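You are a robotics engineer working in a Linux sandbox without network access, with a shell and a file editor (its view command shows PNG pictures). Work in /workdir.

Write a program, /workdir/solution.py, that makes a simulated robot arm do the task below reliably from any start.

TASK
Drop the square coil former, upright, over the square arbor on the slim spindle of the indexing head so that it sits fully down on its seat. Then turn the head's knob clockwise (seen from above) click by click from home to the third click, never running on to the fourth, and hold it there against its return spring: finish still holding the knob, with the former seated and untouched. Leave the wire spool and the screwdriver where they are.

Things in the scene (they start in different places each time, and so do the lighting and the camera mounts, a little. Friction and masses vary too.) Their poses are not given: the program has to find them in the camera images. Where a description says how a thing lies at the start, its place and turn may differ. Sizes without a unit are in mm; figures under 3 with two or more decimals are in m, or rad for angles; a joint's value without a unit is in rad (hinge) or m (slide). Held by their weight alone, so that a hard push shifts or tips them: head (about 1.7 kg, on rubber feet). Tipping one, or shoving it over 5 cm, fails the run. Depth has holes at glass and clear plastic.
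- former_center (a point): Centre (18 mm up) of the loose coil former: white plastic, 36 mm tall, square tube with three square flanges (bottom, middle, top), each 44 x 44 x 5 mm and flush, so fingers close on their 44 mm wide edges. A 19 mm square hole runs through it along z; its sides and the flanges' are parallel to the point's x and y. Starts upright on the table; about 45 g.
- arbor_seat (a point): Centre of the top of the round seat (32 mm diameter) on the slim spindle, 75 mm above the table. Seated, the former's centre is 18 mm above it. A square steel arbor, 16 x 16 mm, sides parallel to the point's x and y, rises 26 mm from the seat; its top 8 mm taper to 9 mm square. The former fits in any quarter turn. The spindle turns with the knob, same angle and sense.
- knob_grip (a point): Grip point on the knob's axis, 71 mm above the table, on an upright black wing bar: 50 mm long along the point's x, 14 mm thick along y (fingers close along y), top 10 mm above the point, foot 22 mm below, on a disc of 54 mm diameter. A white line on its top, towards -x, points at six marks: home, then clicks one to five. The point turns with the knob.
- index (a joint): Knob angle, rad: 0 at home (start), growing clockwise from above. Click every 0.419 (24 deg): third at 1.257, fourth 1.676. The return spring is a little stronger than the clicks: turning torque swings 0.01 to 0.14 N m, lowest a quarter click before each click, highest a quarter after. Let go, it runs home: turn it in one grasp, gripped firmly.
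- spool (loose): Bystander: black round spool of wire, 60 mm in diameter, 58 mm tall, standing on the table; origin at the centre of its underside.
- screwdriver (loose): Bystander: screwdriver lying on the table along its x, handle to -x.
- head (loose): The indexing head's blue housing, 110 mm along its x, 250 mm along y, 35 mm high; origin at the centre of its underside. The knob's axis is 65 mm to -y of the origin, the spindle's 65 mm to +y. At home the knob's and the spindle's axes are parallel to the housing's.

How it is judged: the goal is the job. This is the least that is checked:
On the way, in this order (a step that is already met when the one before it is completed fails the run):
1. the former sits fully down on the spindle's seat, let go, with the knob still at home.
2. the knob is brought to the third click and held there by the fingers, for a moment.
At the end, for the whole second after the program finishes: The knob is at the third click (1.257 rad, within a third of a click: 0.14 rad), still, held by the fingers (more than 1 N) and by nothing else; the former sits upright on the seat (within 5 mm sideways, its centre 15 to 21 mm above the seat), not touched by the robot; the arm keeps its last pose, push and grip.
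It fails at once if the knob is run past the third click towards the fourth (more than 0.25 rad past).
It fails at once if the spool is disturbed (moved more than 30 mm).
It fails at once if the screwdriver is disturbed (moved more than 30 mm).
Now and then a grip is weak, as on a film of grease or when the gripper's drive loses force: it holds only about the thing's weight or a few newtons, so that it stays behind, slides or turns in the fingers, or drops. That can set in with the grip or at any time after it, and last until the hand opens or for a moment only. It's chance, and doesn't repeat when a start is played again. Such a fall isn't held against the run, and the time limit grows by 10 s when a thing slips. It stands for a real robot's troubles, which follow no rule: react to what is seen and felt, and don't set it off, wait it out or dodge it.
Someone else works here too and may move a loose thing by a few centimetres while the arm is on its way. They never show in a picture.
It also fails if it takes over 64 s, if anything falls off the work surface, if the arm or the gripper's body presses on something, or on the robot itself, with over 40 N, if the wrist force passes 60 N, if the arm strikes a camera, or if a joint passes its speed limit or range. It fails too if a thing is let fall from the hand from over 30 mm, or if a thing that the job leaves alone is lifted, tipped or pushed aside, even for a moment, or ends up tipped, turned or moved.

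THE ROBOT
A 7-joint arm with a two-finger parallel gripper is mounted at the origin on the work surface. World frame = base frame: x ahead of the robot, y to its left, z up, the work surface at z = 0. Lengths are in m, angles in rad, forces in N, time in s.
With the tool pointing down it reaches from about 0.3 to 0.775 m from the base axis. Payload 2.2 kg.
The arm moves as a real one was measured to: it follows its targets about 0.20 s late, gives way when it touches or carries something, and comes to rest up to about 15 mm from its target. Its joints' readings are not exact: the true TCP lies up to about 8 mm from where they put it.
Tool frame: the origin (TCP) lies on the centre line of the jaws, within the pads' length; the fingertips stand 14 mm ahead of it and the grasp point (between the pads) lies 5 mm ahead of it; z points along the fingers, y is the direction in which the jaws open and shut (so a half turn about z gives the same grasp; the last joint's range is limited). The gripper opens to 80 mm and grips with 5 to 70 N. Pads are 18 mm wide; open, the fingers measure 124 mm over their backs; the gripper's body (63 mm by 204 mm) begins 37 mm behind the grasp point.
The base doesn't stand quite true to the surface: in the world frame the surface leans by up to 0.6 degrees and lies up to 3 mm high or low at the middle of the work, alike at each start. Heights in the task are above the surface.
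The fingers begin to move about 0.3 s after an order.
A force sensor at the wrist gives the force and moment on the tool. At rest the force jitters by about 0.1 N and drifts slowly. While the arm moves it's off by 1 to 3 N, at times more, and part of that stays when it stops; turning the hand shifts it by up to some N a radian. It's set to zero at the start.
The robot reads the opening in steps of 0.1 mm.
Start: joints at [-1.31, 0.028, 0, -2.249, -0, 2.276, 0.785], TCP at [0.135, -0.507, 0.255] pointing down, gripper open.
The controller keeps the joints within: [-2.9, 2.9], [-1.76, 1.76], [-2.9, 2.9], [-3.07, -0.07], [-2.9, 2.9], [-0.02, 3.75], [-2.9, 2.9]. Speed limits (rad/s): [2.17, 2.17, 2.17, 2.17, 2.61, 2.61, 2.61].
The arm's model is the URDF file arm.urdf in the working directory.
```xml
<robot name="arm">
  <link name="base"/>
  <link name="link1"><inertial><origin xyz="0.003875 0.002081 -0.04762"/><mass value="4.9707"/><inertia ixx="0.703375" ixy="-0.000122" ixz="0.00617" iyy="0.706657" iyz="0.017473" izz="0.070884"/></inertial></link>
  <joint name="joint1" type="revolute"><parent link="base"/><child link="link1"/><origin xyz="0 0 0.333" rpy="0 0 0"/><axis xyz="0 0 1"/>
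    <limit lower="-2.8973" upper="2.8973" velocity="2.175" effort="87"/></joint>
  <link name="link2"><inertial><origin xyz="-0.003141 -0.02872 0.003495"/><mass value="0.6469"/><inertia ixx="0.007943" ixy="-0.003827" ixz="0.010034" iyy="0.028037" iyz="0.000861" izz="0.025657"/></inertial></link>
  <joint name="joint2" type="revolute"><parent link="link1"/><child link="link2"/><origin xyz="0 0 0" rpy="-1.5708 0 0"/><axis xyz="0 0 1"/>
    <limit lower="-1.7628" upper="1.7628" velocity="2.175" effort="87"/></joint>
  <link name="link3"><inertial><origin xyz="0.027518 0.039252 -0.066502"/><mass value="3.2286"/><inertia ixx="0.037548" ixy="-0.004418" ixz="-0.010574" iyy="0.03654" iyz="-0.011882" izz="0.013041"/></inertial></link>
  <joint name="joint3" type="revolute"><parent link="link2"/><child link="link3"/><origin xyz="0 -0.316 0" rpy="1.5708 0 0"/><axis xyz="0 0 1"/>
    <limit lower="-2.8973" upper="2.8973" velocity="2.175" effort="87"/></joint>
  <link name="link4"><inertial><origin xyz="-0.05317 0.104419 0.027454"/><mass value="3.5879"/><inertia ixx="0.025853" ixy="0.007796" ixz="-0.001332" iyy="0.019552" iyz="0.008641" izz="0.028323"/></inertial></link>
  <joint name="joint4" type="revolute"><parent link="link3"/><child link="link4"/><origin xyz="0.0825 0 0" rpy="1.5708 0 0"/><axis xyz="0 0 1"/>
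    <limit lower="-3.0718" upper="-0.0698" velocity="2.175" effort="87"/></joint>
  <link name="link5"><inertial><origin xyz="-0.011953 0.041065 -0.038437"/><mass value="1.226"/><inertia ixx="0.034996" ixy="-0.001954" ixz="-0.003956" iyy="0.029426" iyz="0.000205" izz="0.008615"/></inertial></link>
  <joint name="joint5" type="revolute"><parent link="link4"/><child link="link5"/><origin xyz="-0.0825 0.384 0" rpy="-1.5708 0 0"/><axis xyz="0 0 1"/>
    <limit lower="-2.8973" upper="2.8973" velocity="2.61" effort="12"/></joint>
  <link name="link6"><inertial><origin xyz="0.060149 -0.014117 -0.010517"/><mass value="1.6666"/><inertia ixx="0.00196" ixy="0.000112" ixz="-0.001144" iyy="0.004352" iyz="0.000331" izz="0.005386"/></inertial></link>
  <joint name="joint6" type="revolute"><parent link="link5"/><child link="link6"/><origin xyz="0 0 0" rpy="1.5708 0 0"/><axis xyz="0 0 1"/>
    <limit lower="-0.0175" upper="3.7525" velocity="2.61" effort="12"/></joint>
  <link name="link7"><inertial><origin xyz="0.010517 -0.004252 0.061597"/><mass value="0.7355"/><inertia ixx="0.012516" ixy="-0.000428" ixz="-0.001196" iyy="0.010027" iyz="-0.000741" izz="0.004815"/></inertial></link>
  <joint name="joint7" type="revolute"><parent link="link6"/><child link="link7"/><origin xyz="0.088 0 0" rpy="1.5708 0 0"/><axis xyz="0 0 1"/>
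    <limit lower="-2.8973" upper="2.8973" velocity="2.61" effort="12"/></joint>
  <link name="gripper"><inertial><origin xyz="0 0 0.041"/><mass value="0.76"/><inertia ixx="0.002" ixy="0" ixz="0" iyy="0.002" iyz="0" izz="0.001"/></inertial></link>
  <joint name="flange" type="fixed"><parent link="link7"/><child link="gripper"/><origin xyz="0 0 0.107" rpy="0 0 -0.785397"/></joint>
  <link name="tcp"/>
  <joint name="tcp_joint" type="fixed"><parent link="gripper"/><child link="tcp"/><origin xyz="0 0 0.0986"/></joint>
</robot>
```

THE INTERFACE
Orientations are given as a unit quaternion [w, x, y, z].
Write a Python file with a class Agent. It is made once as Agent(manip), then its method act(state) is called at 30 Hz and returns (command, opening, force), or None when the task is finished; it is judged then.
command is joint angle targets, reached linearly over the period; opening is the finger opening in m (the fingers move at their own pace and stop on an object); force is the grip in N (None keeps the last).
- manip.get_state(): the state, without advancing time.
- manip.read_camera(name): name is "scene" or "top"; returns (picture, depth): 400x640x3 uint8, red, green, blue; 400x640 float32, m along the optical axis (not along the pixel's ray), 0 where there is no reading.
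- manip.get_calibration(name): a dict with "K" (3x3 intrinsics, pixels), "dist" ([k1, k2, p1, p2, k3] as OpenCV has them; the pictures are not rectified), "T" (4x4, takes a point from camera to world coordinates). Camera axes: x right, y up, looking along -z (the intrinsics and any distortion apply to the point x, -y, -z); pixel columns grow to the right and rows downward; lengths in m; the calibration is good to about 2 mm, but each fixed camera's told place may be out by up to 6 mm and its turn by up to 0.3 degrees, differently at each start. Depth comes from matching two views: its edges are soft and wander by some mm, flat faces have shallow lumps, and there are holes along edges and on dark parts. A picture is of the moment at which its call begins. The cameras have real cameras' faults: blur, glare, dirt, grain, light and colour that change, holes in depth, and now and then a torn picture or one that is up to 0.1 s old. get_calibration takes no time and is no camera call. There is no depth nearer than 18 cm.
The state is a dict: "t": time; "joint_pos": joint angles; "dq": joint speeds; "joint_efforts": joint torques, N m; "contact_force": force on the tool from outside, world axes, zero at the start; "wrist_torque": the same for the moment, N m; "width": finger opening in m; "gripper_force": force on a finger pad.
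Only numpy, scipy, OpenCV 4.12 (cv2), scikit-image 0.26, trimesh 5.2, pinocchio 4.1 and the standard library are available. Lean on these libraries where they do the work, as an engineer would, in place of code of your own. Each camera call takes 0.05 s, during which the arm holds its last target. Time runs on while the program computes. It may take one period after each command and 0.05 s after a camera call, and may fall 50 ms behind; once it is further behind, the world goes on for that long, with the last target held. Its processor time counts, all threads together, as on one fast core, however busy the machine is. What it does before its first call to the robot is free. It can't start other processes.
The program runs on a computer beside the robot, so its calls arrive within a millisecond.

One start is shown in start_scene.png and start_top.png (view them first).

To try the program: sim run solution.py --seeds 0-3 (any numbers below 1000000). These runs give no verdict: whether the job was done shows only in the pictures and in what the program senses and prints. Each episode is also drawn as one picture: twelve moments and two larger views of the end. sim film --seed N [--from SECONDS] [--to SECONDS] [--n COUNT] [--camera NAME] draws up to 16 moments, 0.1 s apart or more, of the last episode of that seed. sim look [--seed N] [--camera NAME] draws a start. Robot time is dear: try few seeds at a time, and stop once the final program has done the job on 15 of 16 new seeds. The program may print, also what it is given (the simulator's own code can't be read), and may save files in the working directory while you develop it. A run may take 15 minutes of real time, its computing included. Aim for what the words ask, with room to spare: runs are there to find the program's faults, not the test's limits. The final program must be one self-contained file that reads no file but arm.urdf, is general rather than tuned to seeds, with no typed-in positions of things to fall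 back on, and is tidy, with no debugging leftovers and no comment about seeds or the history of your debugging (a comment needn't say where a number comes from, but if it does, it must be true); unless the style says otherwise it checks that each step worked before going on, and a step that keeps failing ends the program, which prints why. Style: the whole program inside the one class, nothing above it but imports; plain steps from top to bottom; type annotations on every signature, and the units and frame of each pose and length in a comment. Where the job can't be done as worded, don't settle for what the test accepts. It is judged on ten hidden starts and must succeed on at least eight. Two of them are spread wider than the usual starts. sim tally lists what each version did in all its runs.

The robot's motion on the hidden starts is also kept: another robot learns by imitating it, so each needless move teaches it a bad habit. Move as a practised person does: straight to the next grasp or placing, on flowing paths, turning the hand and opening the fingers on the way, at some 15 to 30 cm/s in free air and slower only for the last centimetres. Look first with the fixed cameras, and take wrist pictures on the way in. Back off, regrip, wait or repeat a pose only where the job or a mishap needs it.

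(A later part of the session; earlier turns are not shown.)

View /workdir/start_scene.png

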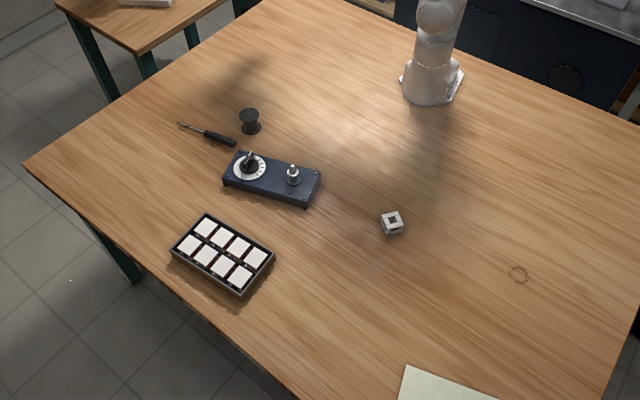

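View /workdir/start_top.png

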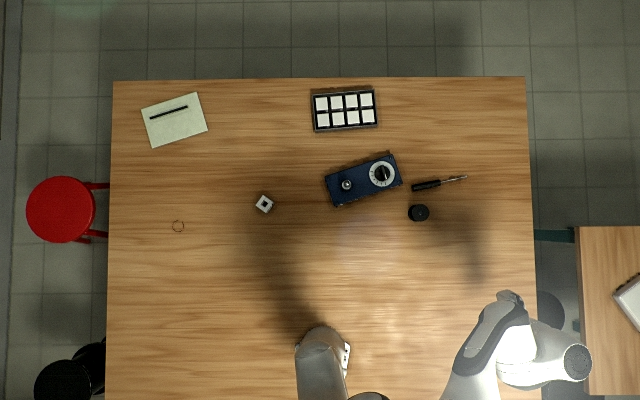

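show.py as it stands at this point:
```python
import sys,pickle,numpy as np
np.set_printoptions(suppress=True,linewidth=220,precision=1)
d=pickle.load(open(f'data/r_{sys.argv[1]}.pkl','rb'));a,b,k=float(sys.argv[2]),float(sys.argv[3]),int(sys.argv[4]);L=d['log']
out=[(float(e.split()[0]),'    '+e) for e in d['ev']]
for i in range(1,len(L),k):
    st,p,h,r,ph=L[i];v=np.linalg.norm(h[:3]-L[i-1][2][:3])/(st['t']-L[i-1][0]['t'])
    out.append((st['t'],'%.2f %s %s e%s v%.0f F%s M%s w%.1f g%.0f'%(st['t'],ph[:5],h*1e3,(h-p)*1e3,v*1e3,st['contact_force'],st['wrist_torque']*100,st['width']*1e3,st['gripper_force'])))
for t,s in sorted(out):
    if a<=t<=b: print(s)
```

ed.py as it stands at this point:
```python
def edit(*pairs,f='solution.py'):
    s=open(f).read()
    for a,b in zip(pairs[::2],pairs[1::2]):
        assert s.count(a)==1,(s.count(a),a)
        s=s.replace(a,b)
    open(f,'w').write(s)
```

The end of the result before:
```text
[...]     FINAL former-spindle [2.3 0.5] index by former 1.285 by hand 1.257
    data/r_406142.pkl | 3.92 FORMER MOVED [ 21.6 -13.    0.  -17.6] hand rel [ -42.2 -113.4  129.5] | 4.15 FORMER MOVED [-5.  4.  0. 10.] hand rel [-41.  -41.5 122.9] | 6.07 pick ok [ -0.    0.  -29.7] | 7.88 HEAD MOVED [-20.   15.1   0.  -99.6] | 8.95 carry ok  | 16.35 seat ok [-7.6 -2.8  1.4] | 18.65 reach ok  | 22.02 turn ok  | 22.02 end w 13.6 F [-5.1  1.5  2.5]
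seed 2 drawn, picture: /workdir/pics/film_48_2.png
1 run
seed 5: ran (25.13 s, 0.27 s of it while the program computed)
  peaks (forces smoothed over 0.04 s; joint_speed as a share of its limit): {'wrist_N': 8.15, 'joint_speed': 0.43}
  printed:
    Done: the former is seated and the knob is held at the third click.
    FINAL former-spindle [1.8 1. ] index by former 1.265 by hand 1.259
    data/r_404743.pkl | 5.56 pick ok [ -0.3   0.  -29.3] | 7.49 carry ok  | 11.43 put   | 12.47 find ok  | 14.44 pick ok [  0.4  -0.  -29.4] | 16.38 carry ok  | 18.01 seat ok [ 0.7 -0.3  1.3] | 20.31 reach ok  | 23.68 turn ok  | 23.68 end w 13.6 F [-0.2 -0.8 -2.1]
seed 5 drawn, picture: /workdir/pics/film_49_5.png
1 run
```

```bash
cd /workdir; python show.py 406142 9.4 16.4 4 | cut -c1-150
```

```text
9.45 seat_ [ 603.8 -127.2  141.8 2859.1] e[-0.6 -0.6  0.1  1.7] v44 F[-2.1 -0.  -0.2] M[-3.6 -1.   2.5] w43.7 g30
9.58 seat_ [ 604.2 -127.2  135.8 2858.6] e[-0.2 -0.6  0.1  1.2] v46 F[-2.  -0.6 -0.6] M[-5.8 -2.3  1.9] w43.7 g30
9.72 seat_ [ 605.  -127.3  131.3 2858.4] e[ 0.6 -0.7  1.6  1. ] v15 F[-3.9 -0.2  7.4] M[ 0.5 50.9  3.1] w43.7 g30
9.85 seat_ [ 605.7 -127.5  131.4 2858.4] e[ 1.3 -0.9 10.4  1. ] v4 F[-4.   0.   7.6] M[ 0.6 50.3  2.8] w43.7 g30
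9.98 seat_ [ 606.3 -127.6  131.3 2858.4] e[ 1.9 -1.  13.5  1. ] v5 F[-4.8  0.   9.7] M[ 1.  63.5  4.6] w43.7 g30
10.12 seat_ [ 606.5 -127.6  131.4 2858.4] e[ 2.1 -1.  14.9  1. ] v0 F[-4.1 -0.1  8.4] M[-1.1 52.4  4.7] w43.7 g30
10.25 seat_ [ 606.5 -127.6  131.4 2858.4] e[ 2.1 -1.  14.9  1. ] v0 F[-4.1 -0.1  8.4] M[ 0.3 52.8  4.7] w43.7 g30
10.38 seat_ [ 606.5 -127.6  131.9 2858.2] e[ 2.2 -1.  11.3  0.8] v3 F[-2.6 -0.1  1.7] M[-8.7  8.2  3.9] w43.7 g30
10.52 seat_ [ 605.9 -127.4  132.2 2858.2] e[ 1.5 -0.8  1.4  0.8] v10 F[-2.2 -0.1 -1. ] M[-5.8  0.1  2.6] w43.7 g30
10.65 seat_ [ 604.9 -127.1  134.7 2858.5] e[ 0.6 -0.5 -5.   1. ] v24 F[-1.9 -0.1 -0.7] M[-4.7  1.4  4.1] w43.7 g30
10.78 seat_ [ 605.3 -127.1  137.5 2858.5] e[ 0.9 -0.5 -3.9  1.1] v20 F[-2.1 -0.3 -0.3] M[-4.8 -1.8  3.8] w43.7 g30
10.92 seat_ [ 605.9 -127.2  139.5 2858.4] e[ 1.6 -0.6 -1.9  1. ] v13 F[-2.3 -0.4 -0.1] M[-3.6  0.1  2.9] w43.7 g30
11.05 seat_ [ 606.3 -127.   140.5 2858.6] e[ 1.9 -0.5 -0.9  1.2] v5 F[-2.2 -0.3 -0.3] M[-3.9  0.6  3.4] w43.7 g30
11.18 seat_ [ 605.9 -127.1  140.5 2858.2] e[ 1.4  0.2 -0.9  0.8] v7 F[-2.2 -0.2 -0.6] M[-2.3  0.8  2.3] w43.7 g30
11.32 seat_ [ 605.6 -127.9  141.4 2857. ] e[ 0.7  2.1 -0.  -0.4] v11 F[-2.4 -0.3 -0.2] M[-6.6 -0.5  2.4] w43.7 g30
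11.45 seat_ [ 605.6 -128.5  141.4 2856.2] e[ 0.6  2.6  1.1 -1.2] v8 F[-2.2 -0.2 -0.1] M[-3.9 -2.8  1.7] w43.7 g30
11.58 seat_ [ 604.6 -129.5  138.5 2854.6] e[-0.4  1.6  2.9 -2.9] v33 F[-2.1 -0.3 -0.8] M[-5.3  2.1  4.9] w43.7 g30
11.72 seat_ [ 604.2 -130.3  133.2 2853.3] e[-0.8  0.7  3.6 -4.1] v45 F[-2.   0.1  0.1] M[-5.5 -2.7  3.4] w43.7 g30
11.85 seat_ [ 605.5 -130.7  131.3 2853.2] e[ 0.5  0.3 10.4 -4.3] v9 F[-3.6 -0.2  7.2] M[ 2.9 45.2  2.9] w43.7 g30
11.98 seat_ [ 606.  -130.8  131.3 2853.2] e[ 1.   0.2 13.6 -4.3] v4 F[-4.4  0.2  9.1] M[ 6.  59.9  3.8] w43.7 g30
12.12 seat_ [ 606.2 -130.9  131.3 2853.2] e[ 1.2  0.2 14.9 -4.3] v0 F[-3.7  0.   8.2] M[ 4.3 47.3  3.1] w43.7 g30
12.25 seat_ [ 606.2 -130.9  131.3 2853.2] e[ 1.2  0.2 14.9 -4.2] v0 F[-3.7 -0.   8.2] M[ 3.2 46.7  2.7] w43.7 g30
12.38 seat_ [ 606.1 -130.8  131.8 2853.2] e[ 1.1  0.2 11.4 -4.3] v4 F[-1.9 -0.3  0.6] M[-6.3 -4.1  2.3] w43.7 g30
12.52 seat_ [ 605.3 -130.7  132.4 2853.2] e[ 0.3  0.4  1.7 -4.3] v12 F[-2.  -0.7 -1.1] M[-6.1  0.3  1.7] w43.7 g30
12.65 seat_ [ 604.6 -130.5  135.9 2853.1] e[-0.4  0.5 -3.8 -4.3] v31 F[-2.3 -0.4 -0. ] M[-3.4 -1.   1.6] w43.7 g30
12.78 seat_ [ 605.  -130.6  139.3 2853.1] e[-0.   0.5 -2.1 -4.3] v22 F[-1.9  0.1 -0.2] M[-5.  -2.   3.9] w43.7 g30
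12.92 seat_ [ 605.5 -130.7  141.  2853.1] e[ 0.5  0.3 -0.4 -4.3] v9 F[-2.6 -0.1 -0.4] M[-4.4  0.5  3.5] w43.7 g30
13.05 seat_ [ 605.6 -130.7  141.2 2853.1] e[ 0.6  0.3 -0.1 -4.3] v0 F[-2.3 -0.1 -0.5] M[-5.  -0.4  2.6] w43.7 g30
13.18 seat_ [ 605.  -130.6  141.6 2853.1] e[ 0.6 -0.   0.3 -4.3] v14 F[-1.9 -0.5 -0.8] M[-5.5 -4.2  2.2] w43.7 g30
13.32 seat_ [ 602.  -129.9  142.7 2853.1] e[-0.3 -1.1  1.4 -4.3] v24 F[-2.2  0.2 -0.4] M[-4.5 -0.2  3.1] w43.7 g30
13.45 seat_ [ 600.5 -129.6  141.9 2853.1] e[-1.1 -1.4  1.7 -4.3] v18 F[-2.2 -0.4  0.1] M[-6.6 -6.1  1. ] w43.7 g30
13.58 seat_ [ 599.8 -129.4  137.5 2853.1] e[-1.7 -1.3  1.9 -4.3] v41 F[-2.6 -0.6 -0.6] M[-3.7 -0.6  3.1] w43.7 g30
13.72 seat_ [ 600.2 -129.1  131.4 2853.7] e[-1.4 -1.   1.9 -3.7] v48 F[-3.3 -0.5  4.1] M[-6.5 23.7  3.7] w43.7 g30
13.85 seat_ [ 601.5 -129.3  131.1 2854.1] e[-0.1 -1.2  8.8 -3.3] v8 F[-4.3 -0.3  8.3] M[ 3.8 57.2  1.3] w43.7 g30
13.98 seat_ [ 602.  -129.4  131.2 2854.2] e[ 0.4 -1.2 13.1 -3.2] v5 F[-4.  -0.   7.6] M[-0.7 50.9  3.4] w43.7 g30
14.12 seat_ [ 602.  -129.4  131.2 2854.2] e[ 0.5 -1.2 13.4 -3.2] v0 F[-4.  -0.1  7.5] M[-1.2 47.4  3.6] w43.7 g30
14.25 seat_ [ 602.1 -129.4  131.4 2854.3] e[ 0.5 -1.3 13.3 -3.2] v4 F[-3.8 -0.1  5.3] M[-0.9 41.6  3.3] w43.7 g30
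14.38 seat_ [ 602.1 -129.2  132.  2854.6] e[ 0.6 -1.1  7.6 -2.8] v4 F[-2.1 -0.3 -0.6] M[-4.1 -0.6  3.2] w43.7 g30
14.52 seat_ [ 601.3 -128.8  133.4 2855. ] e[-0.2 -0.6 -1.6 -2.4] v22 F[-2.4 -0.3 -1.1] M[-6.1 -0.7  2.7] w43.7 g30
14.65 seat_ [ 600.9 -128.6  136.8 2855. ] e[-0.7 -0.5 -4.2 -2.4] v24 F[-2.4  0.1 -0.1] M[-2.5  2.2  3. ] w43.7 g30
14.78 seat_ [ 601.6 -128.8  139.3 2855.1] e[ 0.  -0.6 -1.9 -2.3] v17 F[-2.5 -0.1 -0.4] M[-5.3  1.3  4.1] w43.7 g30
14.92 seat_ [ 602.  -128.7  140.7 2855.7] e[ 0.5 -0.5 -0.6 -1.8] v7 F[-2.6 -0.2 -0.4] M[-3.6  0.3  3.9] w43.7 g30
15.05 seat_ [ 602.2 -128.4  141.1 2856.3] e[ 0.7 -0.3 -0.2 -1.1] v5 F[-2.1 -0.2 -0.6] M[-4.7 -2.4  3. ] w43.7 g30
15.18 seat_ [ 600.7 -127.2  142.2 2857.5] e[ 0.7 -0.2  0.9  0.1] v25 F[-2.4  0.3 -0.5] M[-4.5 -1.3  4.6] w43.7 g30
15.32 seat_ [ 598.2 -126.2  142.8 2858.2] e[ 0.1 -0.6  1.8  0.8] v15 F[-2.8  0.   0.4] M[-2.2  3.9  3.4] w43.7 g30
15.45 seat_ [ 597.1 -125.9  139.9 2858.3] e[-0.8 -0.4  1.7  0.8] v35 F[-2.2 -0.3  0.3] M[-5.5 -3.1  3.9] w43.7 g30
15.58 seat_ [ 596.3 -125.6  134.3 2858.4] e[-1.7 -0.1  1.9  1. ] v44 F[-2.4 -0.1 -0.2] M[-5.8 -2.1  3.6] w43.7 g30
15.72 seat_ [ 596.6 -125.6  128.  2858.5] e[-1.3 -0.1  1.6  1.1] v49 F[-1.9 -0.4  0.2] M[-13.1   2.3   2.7] w43.7 g30
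15.85 seat_ [ 596.6 -127.2  123.2 2856.1] e[-1.3 -1.7  2.8 -1.4] v32 F[-4.3 -1.6  1.2] M[-43.1  42.2   4.1] w43.7 g30
15.98 seat_ [ 596.2 -127.2  117.5 2855.9] e[-1.7 -1.7  3.1 -1.5] v49 F[-3.  -2.7  0.5] M[-56.6  20.7   2.7] w43.7 g30
16.12 seat_ [ 596.  -127.1  110.4 2856. ] e[-1.9 -1.7  1.9 -1.5] v54 F[-3.4 -2.1  0.1] M[-55.4  14.    2.5] w43.7 g30
16.25 seat_ [ 596.3 -127.2  106.2 2856. ] e[-1.7 -1.7  3.5 -1.5] v11 F[-9.2 -0.7  4.6] M[-23.4 147.1   4.4] w43.7 g30
    16.35 seat ok [-7.6 -2.8  1.4]
    16.40 # match top [ 559.2 -255.4   39.     0. ] 0.52
```

```bash
cd /workdir; awk 'length>120{print FILENAME": "FNR}' solution.py; wc -l solution.py; sed -n '1,92p;/- seeing/,/def match/p' solution.py
```

```text
solution.py: 613
solution.py: 655
722 solution.py
from collections import deque
from collections.abc import Callable, Generator
from types import SimpleNamespace
from typing import Any

import cv2
import numpy as np
import pinocchio as pin
from scipy.ndimage import map_coordinates


class Agent:
    """Seats the coil former on the arbor, then turns the knob to its third click and holds it.

    Units are m, rad, s and N. Unless a comment says otherwise, points are in the table frame:
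    the world frame as the top camera has it, levelled so that the work surface is z = 0.
    A pose is [x, y, z, yaw]; the hand's is that of its TCP, pointing down.

    The cameras and the arm are each off by more than the arbor's taper takes up. So the arm is
    located in the same pictures as the things, by the dark cap on top of its wrist.

    The steps are generators that yield once for each control period.
    """

    UP = np.array([0.0, 0.0, 1.0])
    MIDDLE = np.array([0.5, 0.0, 0.0])  # m, world frame: middle of the work area
    WORK_AREA = (0.35, 0.65)  # m, its half sizes along x and y
    TRIES = 4

    # Sizes of the things, m; a _Z is a height above the table.
    FORMER_HALF, HOLE_HALF, FORMER_HEIGHT = 0.022, 0.0095, 0.036
    HOUSING_HALF, HOUSING_Z = (0.055, 0.125), 0.035
    DIAL_RADIUS, DIAL_Z = 0.044, 0.039  # the pale ring round the knob, measured in pictures
    KNOB_RADIUS, BAR_THICKNESS = 0.027, 0.014
    SPINDLE_Y = 0.130  # from the knob's axis, along the head's y
    SEAT_Z, TIP_Z = 0.075, 0.101
    CLICK = 0.419  # rad

    # Heights of the TCP above the table, m.
    TRAVEL_Z = 0.152  # a held former clears the arbor's tip
    FORMER_GRIP_Z = 0.030  # the pads span the middle and top flanges
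    KNOB_GRIP_Z = 0.083  # the gripper's body passes over the seated former

    # The arm's servo, matched to logged motion: springs and dampers in the joints (per rad) and
    # at the flange (per m, then per rad), joint friction in N m, and dead time in s.
    JOINT_SPRING = np.diag([40.0, 30, 50, 25, 35, 25, 10])
    JOINT_DAMPER = np.diag([4.0, 6, 5, 5, 3, 2, 1])
    FLANGE_SPRING = np.diag([400.0, 400, 400, 15, 15, 15])
    FLANGE_DAMPER = np.diag([37.0, 37, 37, 2, 2, 2])
    FRICTION = np.array([0.65, 1.1, 1.1, 0.8, 0.6, 0.5, 0.4])
    DELAY = 0.11
    WRIST_Z = 0.2056  # m above the TCP: the last joint, about which moments are taken to be read

    def __init__(self, manip: Any) -> None:
        self.model = pin.buildModelFromUrdf("arm.urdf")
        self.data = self.model.createData()
        self.tcp_frame = self.model.getFrameId("tcp")
        self.flange_frame = self.model.getFrameId("gripper")
        self.former_patterns, self.dial_patterns = self.draw_patterns()

        self.manip = manip
        self.state = manip.get_state()
        self.cameras: dict[str, SimpleNamespace] = {}
        self.base = pin.SE3.Identity()  # takes the base frame to the table frame, but for offset
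        self.offset = np.zeros(3)  # m: where the TCP is seen, less where the joints put it
        self.offsets_seen: deque[tuple[np.ndarray, np.ndarray]] = deque(maxlen=6)  # with weights
        self.former: np.ndarray | None = None  # pose of the middle of the former's top
        self.head: np.ndarray | None = None  # pose of the middle of the dial, the housing's yaw
        self.clutter = np.zeros((0, 3))  # points on the other things that stand on the table
        self.in_hand = np.zeros(3)  # m: TCP to the held former's underside, turned with the hand

        self.joints = np.array(self.state["joint_pos"])  # rad: the planned joint angles
        self.history = deque([np.r_[self.state["t"], self.joints]], maxlen=12)
        self.trim = np.zeros(7)  # rad: summed tracking error
        self.compliant = False  # in contact the trim is frozen, so that the arm gives way
        self.lead = 0.0  # s: how far the next command looks ahead, to bridge a camera call
        self.origin = np.zeros(4)  # hand pose, less offset, to which the strokes add
        self.strokes: list[tuple[float, float, float, np.ndarray]] = []
        self.arrival = 0.0  # s: when the planned motion ends
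        self.opening, self.grip = 0.08, 30.0  # m, N
        self.steps = self.job()

    def act(self, state: dict) -> tuple[np.ndarray, float, float] | None:
        self.state = state
        try:
            next(self.steps)
        except StopIteration as end:
            print(end.value)
            return None
        return self.servo(), self.opening, self.grip

    # ---------------------------------------------------------------- the job
    # ---------------------------------------------------------------- seeing

    def snap(self, name: str) -> SimpleNamespace:
        """A view: the camera, the robot's state, and three layers of pixels: height (NaN if unknown),
        shade, and pallor, in which white plastic stands out from wood even where it is in shadow."""
        state = self.manip.get_state()
        picture, depth = self.manip.read_camera(name)
        self.state = self.manip.get_state()
        if name not in self.cameras:
            self.cameras[name] = self.level_camera(self.manip.get_calibration(name), depth)
        camera = self.cameras[name]
        height = np.where(depth > 0, camera.eye[2] + camera.rays[..., 2] * depth, np.nan)
        red, green, blue = cv2.split(np.float32(picture))
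        return SimpleNamespace(**vars(camera), state=state, height=np.float32(height),
                               shade=0.4 * green + 0.6 * blue, pallor=1.6 * blue - 0.6 * red)

    def level_camera(self, told: dict, depth: np.ndarray) -> SimpleNamespace:
        """Put a camera into the table frame, by the plane of the table in its depth picture."""
        pixels = np.indices(depth.shape, np.float32)[::-1].reshape(2, -1).T
        flat = cv2.undistortPoints(pixels[:, None], told["K"], told["dist"])[:, 0]
        axes, eye = told["T"][:3, :3] * [1, -1, -1], told["T"][:3, 3] - self.MIDDLE
        rays = (np.c_[flat, np.ones(len(flat))] @ axes.T).reshape(*depth.shape, 3)
        table = (eye + rays[::3, ::3] * depth[::3, ::3, None]).reshape(-1, 3)
        table = table[np.all(np.abs(table) < [*self.WORK_AREA, 0.025], axis=1)]
        for _ in range(4):
            terms = np.c_[table[:, :2], np.ones(len(table))]
            plane = np.linalg.lstsq(terms, table[:, 2], rcond=None)[0]
            miss = table[:, 2] - terms @ plane
            table = table[np.abs(miss) < 2.5 * miss.std()]
        lean = np.array([plane[1], -plane[0], 0.0])  # rad, the table's rotation vector, world frame
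        level = pin.exp3(-lean)
        eye, rays = level @ (eye - plane[2] * self.UP) + self.MIDDLE, rays @ level.T
        return SimpleNamespace(K=told["K"], dist=told["dist"], lean=lean, eye=eye, axes=level @ axes, rays=rays)

    def see_former(self, view: SimpleNamespace) -> None:
        former = self.find_former(view, self.former, (0.1, 0.1), self.former[2] - self.FORMER_HEIGHT)
        if former is not None and np.linalg.norm((former - self.former)[:2]) > 0.004:
            self.former = former

    def see_seated(self, view: SimpleNamespace) -> None:
        self.former = self.find_former(view, self.spindle(), (0.06, 0.06), self.SEAT_Z)

    def see_head(self, view: SimpleNamespace) -> None:
        head = self.find_head(view, self.head, (0.1, 0.1))
        if head is not None and np.linalg.norm((head - self.head)[:2]) > 0.002:
            self.head = head

    def see_arm(self, view: SimpleNamespace) -> None:
        """Measure the arm's offset by the cap on its wrist, and bend the planned motion to suit."""
        # The cap's axes point away from the base, left and up. Its shape (m) was measured in
        # pictures, and the foot of its axis (m from the TCP) by gripping and touching things.
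        tcp = self.tcp(view.state["joint_pos"]).translation
        axes = self.base.rotation @ self.data.oMi[6].rotation[:, [0, 2, 1]] * [1, -1, 1]
        foot = tcp + axes @ [0.004, -0.0032, -0.0057]
        angles = np.linspace(0, 2 * np.pi, 48, endpoint=False)
        outward = np.c_[np.cos(angles), np.sin(angles)] @ axes[:, :2].T
        waves = np.cos(angles[:, None] * np.arange(4))
        rim = (outward * (waves @ [0.0339, 0.0, 0.0004, 0.0006])[:, None]
               + axes[:, 2] * (waves @ [0.283, -0.0079, -0.001, -0.0011])[:, None])
        crown = np.vstack([outward * radius for radius in (0.006, 0.012, 0.018)]) + 0.288 * axes[:, 2]

        offset = self.offset.copy()
        for reach in (0.016, 0.008, 0.003):
            points = foot + offset + crown
            rise = self.sample(view, view.height, points) - points[:, 2]
            rise = rise[np.abs(rise) < 0.02]
            if len(rise) < 20:
                return
            offset[2] += np.median(rise)
            shift, share = self.fit_edges(view, foot + offset, rim, outward, reach, turning=False)
            offset += shift[:3]
        if share < 0.6 or np.linalg.norm(offset) > 0.028:
            return

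        # A picture may be stale, so it counts for little along the direction of travel.
        travel = 0.05 * self.jacobian(view.state["joint_pos"], self.tcp_frame)[:3] @ view.state["dq"]
        self.offsets_seen.append((offset, np.linalg.inv(0.0007 ** 2 * np.eye(3) + np.outer(travel, travel))))
        change = np.linalg.solve(sum(weight for _, weight in self.offsets_seen) + np.eye(3) / 0.004 ** 2,
                                 sum(weight @ (seen - self.offset) for seen, weight in self.offsets_seen))
        self.offset += change
        self.strokes.append((self.state["t"], 0.3, 0.3, np.r_[-change, 0]))

    def see_former_and_arm(self, view: SimpleNamespace) -> None:
        self.see_former(view)
        self.see_arm(view)

    def see_head_and_arm(self, view: SimpleNamespace) -> None:
        self.see_head(view)
        self.see_arm(view)

    def find_former(self, view: SimpleNamespace, near: np.ndarray, within: tuple[float, float],
                    floor: float) -> np.ndarray | None:
        """The pose of the top of an upright former that stands at the height floor."""
        middle = np.r_[near[:2], floor + self.FORMER_HEIGHT]
        view = SimpleNamespace(**{**vars(view), "shade": view.pallor})
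        pose, score = self.match(view, middle, within, self.former_patterns)
        if score < 0.5:
            return None
        flange, flange_out = self.rectangle((self.FORMER_HALF, self.FORMER_HALF), 9)
        hole, hole_out = self.rectangle((self.HOLE_HALF, self.HOLE_HALF), 4)
        edges, brighter = np.vstack([flange, hole]), np.vstack([-flange_out, hole_out])
        for reach in (0.004, 0.003):
            turn = self.spin(pose[3]).T
            shift, share = self.fit_edges(view, pose[:3], edges @ turn, brighter @ turn, reach, turning=True)
            pose += shift
        # The hole tells the former from plain white squares of its size.
        inner, outer = [np.median(self.sample(view, view.shade, pose[:3] + size * hole @ turn)) for size in (0.65, 1.65)]
        return pose if share > 0.6 and inner < 0.78 * outer else None

    def find_head(self, view: SimpleNamespace, near: np.ndarray, within: tuple[float, float]) -> np.ndarray | None:
        """The head's pose: its place from the dial's rim, its yaw from the housing's outline."""
        pose, score = self.match(view, np.r_[near[:2], self.DIAL_Z], within, self.dial_patterns)
        if score < 0.4:
            return None
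        angles = np.linspace(-np.pi, np.pi, 120, endpoint=False)
        outward = np.c_[np.cos(angles), np.sin(angles), 0 * angles][::2]
        for reach in (0.006, 0.0035):
            shift, share = self.fit_edges(view, pose[:3], outward * self.DIAL_RADIUS, -outward, reach, turning=False)
            pose += shift
        if share < 0.55:
            return None

        outline, outward = self.rectangle(self.HOUSING_HALF, 20)
        outline += [0, self.SPINDLE_Y / 2, self.HOUSING_Z - self.DIAL_Z]
        inside = np.array([(outline - 0.006 * outward)[::2] @ self.spin(angle).T for angle in angles])
        rise = self.sample(view, view.height, pose[:3] + inside) - self.HOUSING_Z
        fit = np.sum(np.abs(rise) < 0.012, axis=1) - np.sum(rise < -0.012, axis=1)
        pose[3] = np.angle(np.sum(np.exp(1j * angles[fit >= fit.max() - 4])))

        # Sides that face the camera merge with their shadows, so only the others are fitted.
        housing = pose.copy()
        for reach in (0.008, 0.005, 0.003):
            turn = self.spin(housing[3]).T
            crisp = outward @ turn @ (view.eye - housing[:3]) < 0.2 * view.eye[2]
            shift, share = self.fit_edges(view, housing[:3], outline[crisp] @ turn, outward[crisp] @ turn,
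                                          reach, turning=True)
            housing += shift
        return np.r_[pose[:3], housing[3]] if share > 0.15 else None

    def draw_patterns(self) -> tuple[dict[float, list[np.ndarray]], dict[float, list[np.ndarray]]]:
        """The former's top and the dial from above, 2 mm to the pixel, by yaw: where each is
        bright, and what a surface at its height counts for in each place."""
        y, x = 0.002 * np.mgrid[-25:26, -25:26]
        former = {}
        for yaw in np.linspace(0, np.pi / 2, 8, endpoint=False):
            size = np.maximum(np.abs(x * np.cos(yaw) + y * np.sin(yaw)), np.abs(y * np.cos(yaw) - x * np.sin(yaw)))
            ring = np.float32((size > self.HOLE_HALF) & (size < self.FORMER_HALF))[9:-9, 9:-9]
            hole = np.float32(size <= self.HOLE_HALF)[9:-9, 9:-9]
            former[yaw] = [cv2.GaussianBlur(ring - 0.7 * hole, None, 0.8), ring / ring.sum() - (1 - ring) / (1 - ring).sum()]
        ring = np.float32((np.hypot(x, y) > self.KNOB_RADIUS) & (np.hypot(x, y) < self.DIAL_RADIUS))
        return former, {0.0: [ring, ring / ring.sum()]}

    def match(self, view: SimpleNamespace, middle: np.ndarray, within: tuple[float, float],
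```

```bash
cd /workdir; python - <<'E'
from ed import edit
edit('''        if head is not None and np.linalg.norm((head - self.head)[:2]) > 0.002:
            self.head = head
''','''        moved = 0.0 if head is None else np.linalg.norm((head - self.head)[:2])
        if moved > 0.002:
            # After a slight shift the yaw seen at the start, with the arm out of the way, is the better one.
            self.head = head if moved > 0.006 else np.r_[head[:3], self.head[3]]
''','''        inner, outer = [np.median(self.sample(view, view.shade, pose[:3] + size * hole @ turn)) for size in (0.65, 1.65)]
''','''        inner, outer = [np.median(self.sample(view, view.shade, pose[:3] + scale * hole @ turn))
                        for scale in (0.65, 1.65)]
''','''0.7 * hole, None, 0.8), ring / ring.sum() - (1''','''0.7 * hole, None, 0.8),
                           ring / ring.sum() - (1''','> 0.028:','> 0.03:')
E
sim run solution.py --seeds 100-107
```

```text
seed 100: ran (16.2 s, 0.2 s of it while the program computed)
  peaks (forces smoothed over 0.04 s; joint_speed as a share of its limit): {'wrist_N': 7.93, 'joint_speed': 0.43}
  printed:
    Done: the former is seated and the knob is held at the third click.
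seed 101: ran (16.46 s, 0.19 s of it while the program computed)
  peaks (forces smoothed over 0.04 s; joint_speed as a share of its limit): {'wrist_N': 8.53, 'joint_speed': 0.43}
  printed:
    Done: the former is seated and the knob is held at the third click.
seed 102: ran (16.07 s, 0.19 s of it while the program computed)
  peaks (forces smoothed over 0.04 s; joint_speed as a share of its limit): {'wrist_N': 14.98, 'joint_speed': 0.43}; upsets: ['former was moved 26 mm at 3.3 s']
  printed:
    Done: the former is seated and the knob is held at the third click.
seed 103: ran (15.49 s, 0.21 s of it while the program computed)
  peaks (forces smoothed over 0.04 s; joint_speed as a share of its limit): {'wrist_N': 10.1, 'joint_speed': 0.47}; upsets: ['former was moved 18 mm at 2.8 s']
  printed:
    Done: the former is seated and the knob is held at the third click.
seed 104: ran (15.34 s, 0.21 s of it while the program computed)
  peaks (forces smoothed over 0.04 s; joint_speed as a share of its limit): {'wrist_N': 7.48, 'joint_speed': 0.43}
  printed:
    Done: the former is seated and the knob is held at the third click.
seed 105: ran (15.88 s, 0.2 s of it while the program computed)
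  peaks (forces smoothed over 0.04 s; joint_speed as a share of its limit): {'wrist_N': 9.1, 'joint_speed': 0.52}; upsets: ['former was moved 29 mm at 3.2 s']
  printed:
    Done: the former is seated and the knob is held at the third click.
seed 106: ran (15.87 s, 0.27 s of it while the program computed)
  peaks (forces smoothed over 0.04 s; joint_speed as a share of its limit): {'wrist_N': 7.94, 'joint_speed': 0.43}
  printed:
    Done: the former is seated and the knob is held at the third click.
seed 107: ran (16.19 s, 0.23 s of it while the program computed)
  peaks (forces smoothed over 0.04 s; joint_speed as a share of its limit): {'wrist_N': 9.32, 'joint_speed': 0.43}
  printed:
    Done: the former is seated and the knob is held at the third click.
seed 100 drawn, picture: /workdir/pics/film_57_100.png
seed 101 drawn, picture: /workdir/pics/film_57_101.png
seed 102 drawn, picture: /workdir/pics/film_57_102.png
seed 103 drawn, picture: /workdir/pics/film_57_103.png
seed 104 drawn, picture: /workdir/pics/film_57_104.png
seed 105 drawn, picture: /workdir/pics/film_57_105.png
seed 106 drawn, picture: /workdir/pics/film_57_106.png
seed 107 drawn, picture: /workdir/pics/film_57_107.png
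8 run
```

```bash
cd /workdir; sim run solution.py --seeds 108-115 | grep -v drawn; python - <<'E'
import cv2,glob,numpy as np
T=[]
for s in range(100,116):
    im=cv2.imread(glob.glob(f'pics/film_*_{s}.png')[0])
    a=cv2.resize(im[:225,:300],(600,450),interpolation=cv2.INTER_CUBIC)[90:300,130:370];b=im[675:,600:][90:300,130:370]
    t=np.hstack([a,b]);cv2.putText(t,str(s),(3,16),0,.6,(0,255,255),2);T.append(t)
cv2.imwrite('pics/final.png',np.vstack([np.hstack(T[i:i+4]) for i in range(0,16,4)]))
E
sim tally | tail -8
```

View /workdir/pics/final.png

```text
seed 108: ran (15.57 s, 0.17 s of it while the program computed)
  peaks (forces smoothed over 0.04 s; joint_speed as a share of its limit): {'wrist_N': 8.54, 'joint_speed': 0.43}; upsets: ['former was moved 27 mm at 3.0 s']
  printed:
    Done: the former is seated and the knob is held at the third click.
seed 109: ran (15.5 s, 0.15 s of it while the program computed)
  peaks (forces smoothed over 0.04 s; joint_speed as a share of its limit): {'wrist_N': 7.62, 'joint_speed': 0.43}
  printed:
    Done: the former is seated and the knob is held at the third click.
seed 110: ran (16.54 s, 0.14 s of it while the program computed)
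  peaks (forces smoothed over 0.04 s; joint_speed as a share of its limit): {'wrist_N': 8.41, 'joint_speed': 0.43}
  printed:
    Done: the former is seated and the knob is held at the third click.
seed 111: ran (15.57 s, 0.15 s of it while the program computed)
  peaks (forces smoothed over 0.04 s; joint_speed as a share of its limit): {'wrist_N': 7.54, 'joint_speed': 0.43}
  printed:
    Done: the former is seated and the knob is held at the third click.
seed 112: ran (16.21 s, 0.29 s of it while the program computed)
  peaks (forces smoothed over 0.04 s; joint_speed as a share of its limit): {'wrist_N': 7.81, 'joint_speed': 0.43}
  printed:
    Done: the former is seated and the knob is held at the third click.
seed 113: ran (15.67 s, 0.15 s of it while the program computed)
  peaks (forces smoothed over 0.04 s; joint_speed as a share of its limit): {'wrist_N': 9.24, 'joint_speed': 0.43}
  printed:
    Done: the former is seated and the knob is held at the third click.
seed 114: ran (15.73 s, 0.17 s of it while the program computed)
  peaks (forces smoothed over 0.04 s; joint_speed as a share of its limit): {'wrist_N': 9.46, 'joint_speed': 0.43}
  printed:
    Done: the former is seated and the knob is held at the third click.
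seed 115: ran (16.12 s, 0.19 s of it while the program computed)
  peaks (forces smoothed over 0.04 s; joint_speed as a share of its limit): {'wrist_N': 8.82, 'joint_speed': 0.43}
  printed:
    Done: the former is seated and the knob is held at the third click.
8 run
version 7, dev.py: 6 runs, on seeds 12,18-22; peak wrist force 11 N, highest fall 0 mm, largest shift of a thing to be left alone 0 mm
version 8, fault.py: 2 runs, on seeds 0,7; peak wrist force 8 N, highest fall 92 mm, largest shift of a thing to be left alone 0 mm
version 9, fault.py: 2 runs, on seeds 5,19; peak wrist force 7 N, highest fall 52 mm, largest shift of a thing to be left alone 0 mm
version 10, fault.py: 1 runs, on seeds 20; peak wrist force 8 N, highest fall 5 mm, largest shift of a thing to be left alone 0 mm
version 11, fault.py: 1 runs, on seeds 21; peak wrist force 6 N, highest fall 16 mm, largest shift of a thing to be left alone 0 mm
version 12, fault.py: 1 runs, on seeds 2; peak wrist force 10 N, highest fall 0 mm, largest shift of a thing to be left alone 0 mm
version 13, fault.py: 1 runs, on seeds 5; peak wrist force 8 N, highest fall 0 mm, largest shift of a thing to be left alone 0 mm
version 14, solution.py as it stands: 16 runs, on seeds 100-115; peak wrist force 15 N, highest fall 0 mm, largest shift of a thing to be left alone 0 mm
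```

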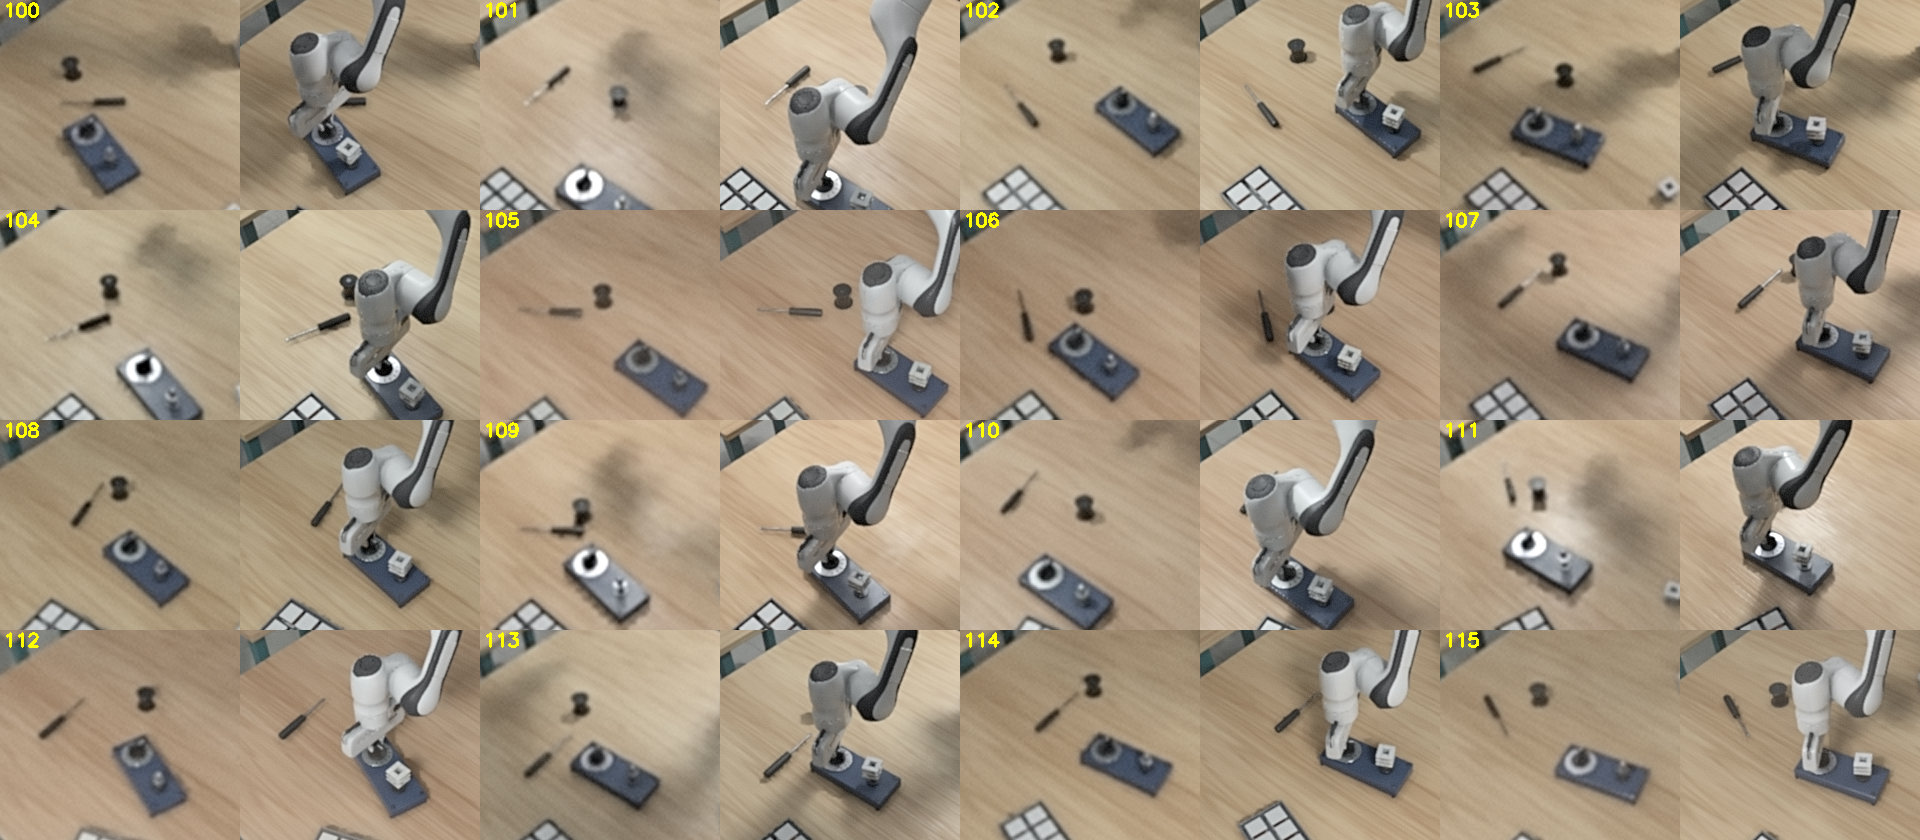

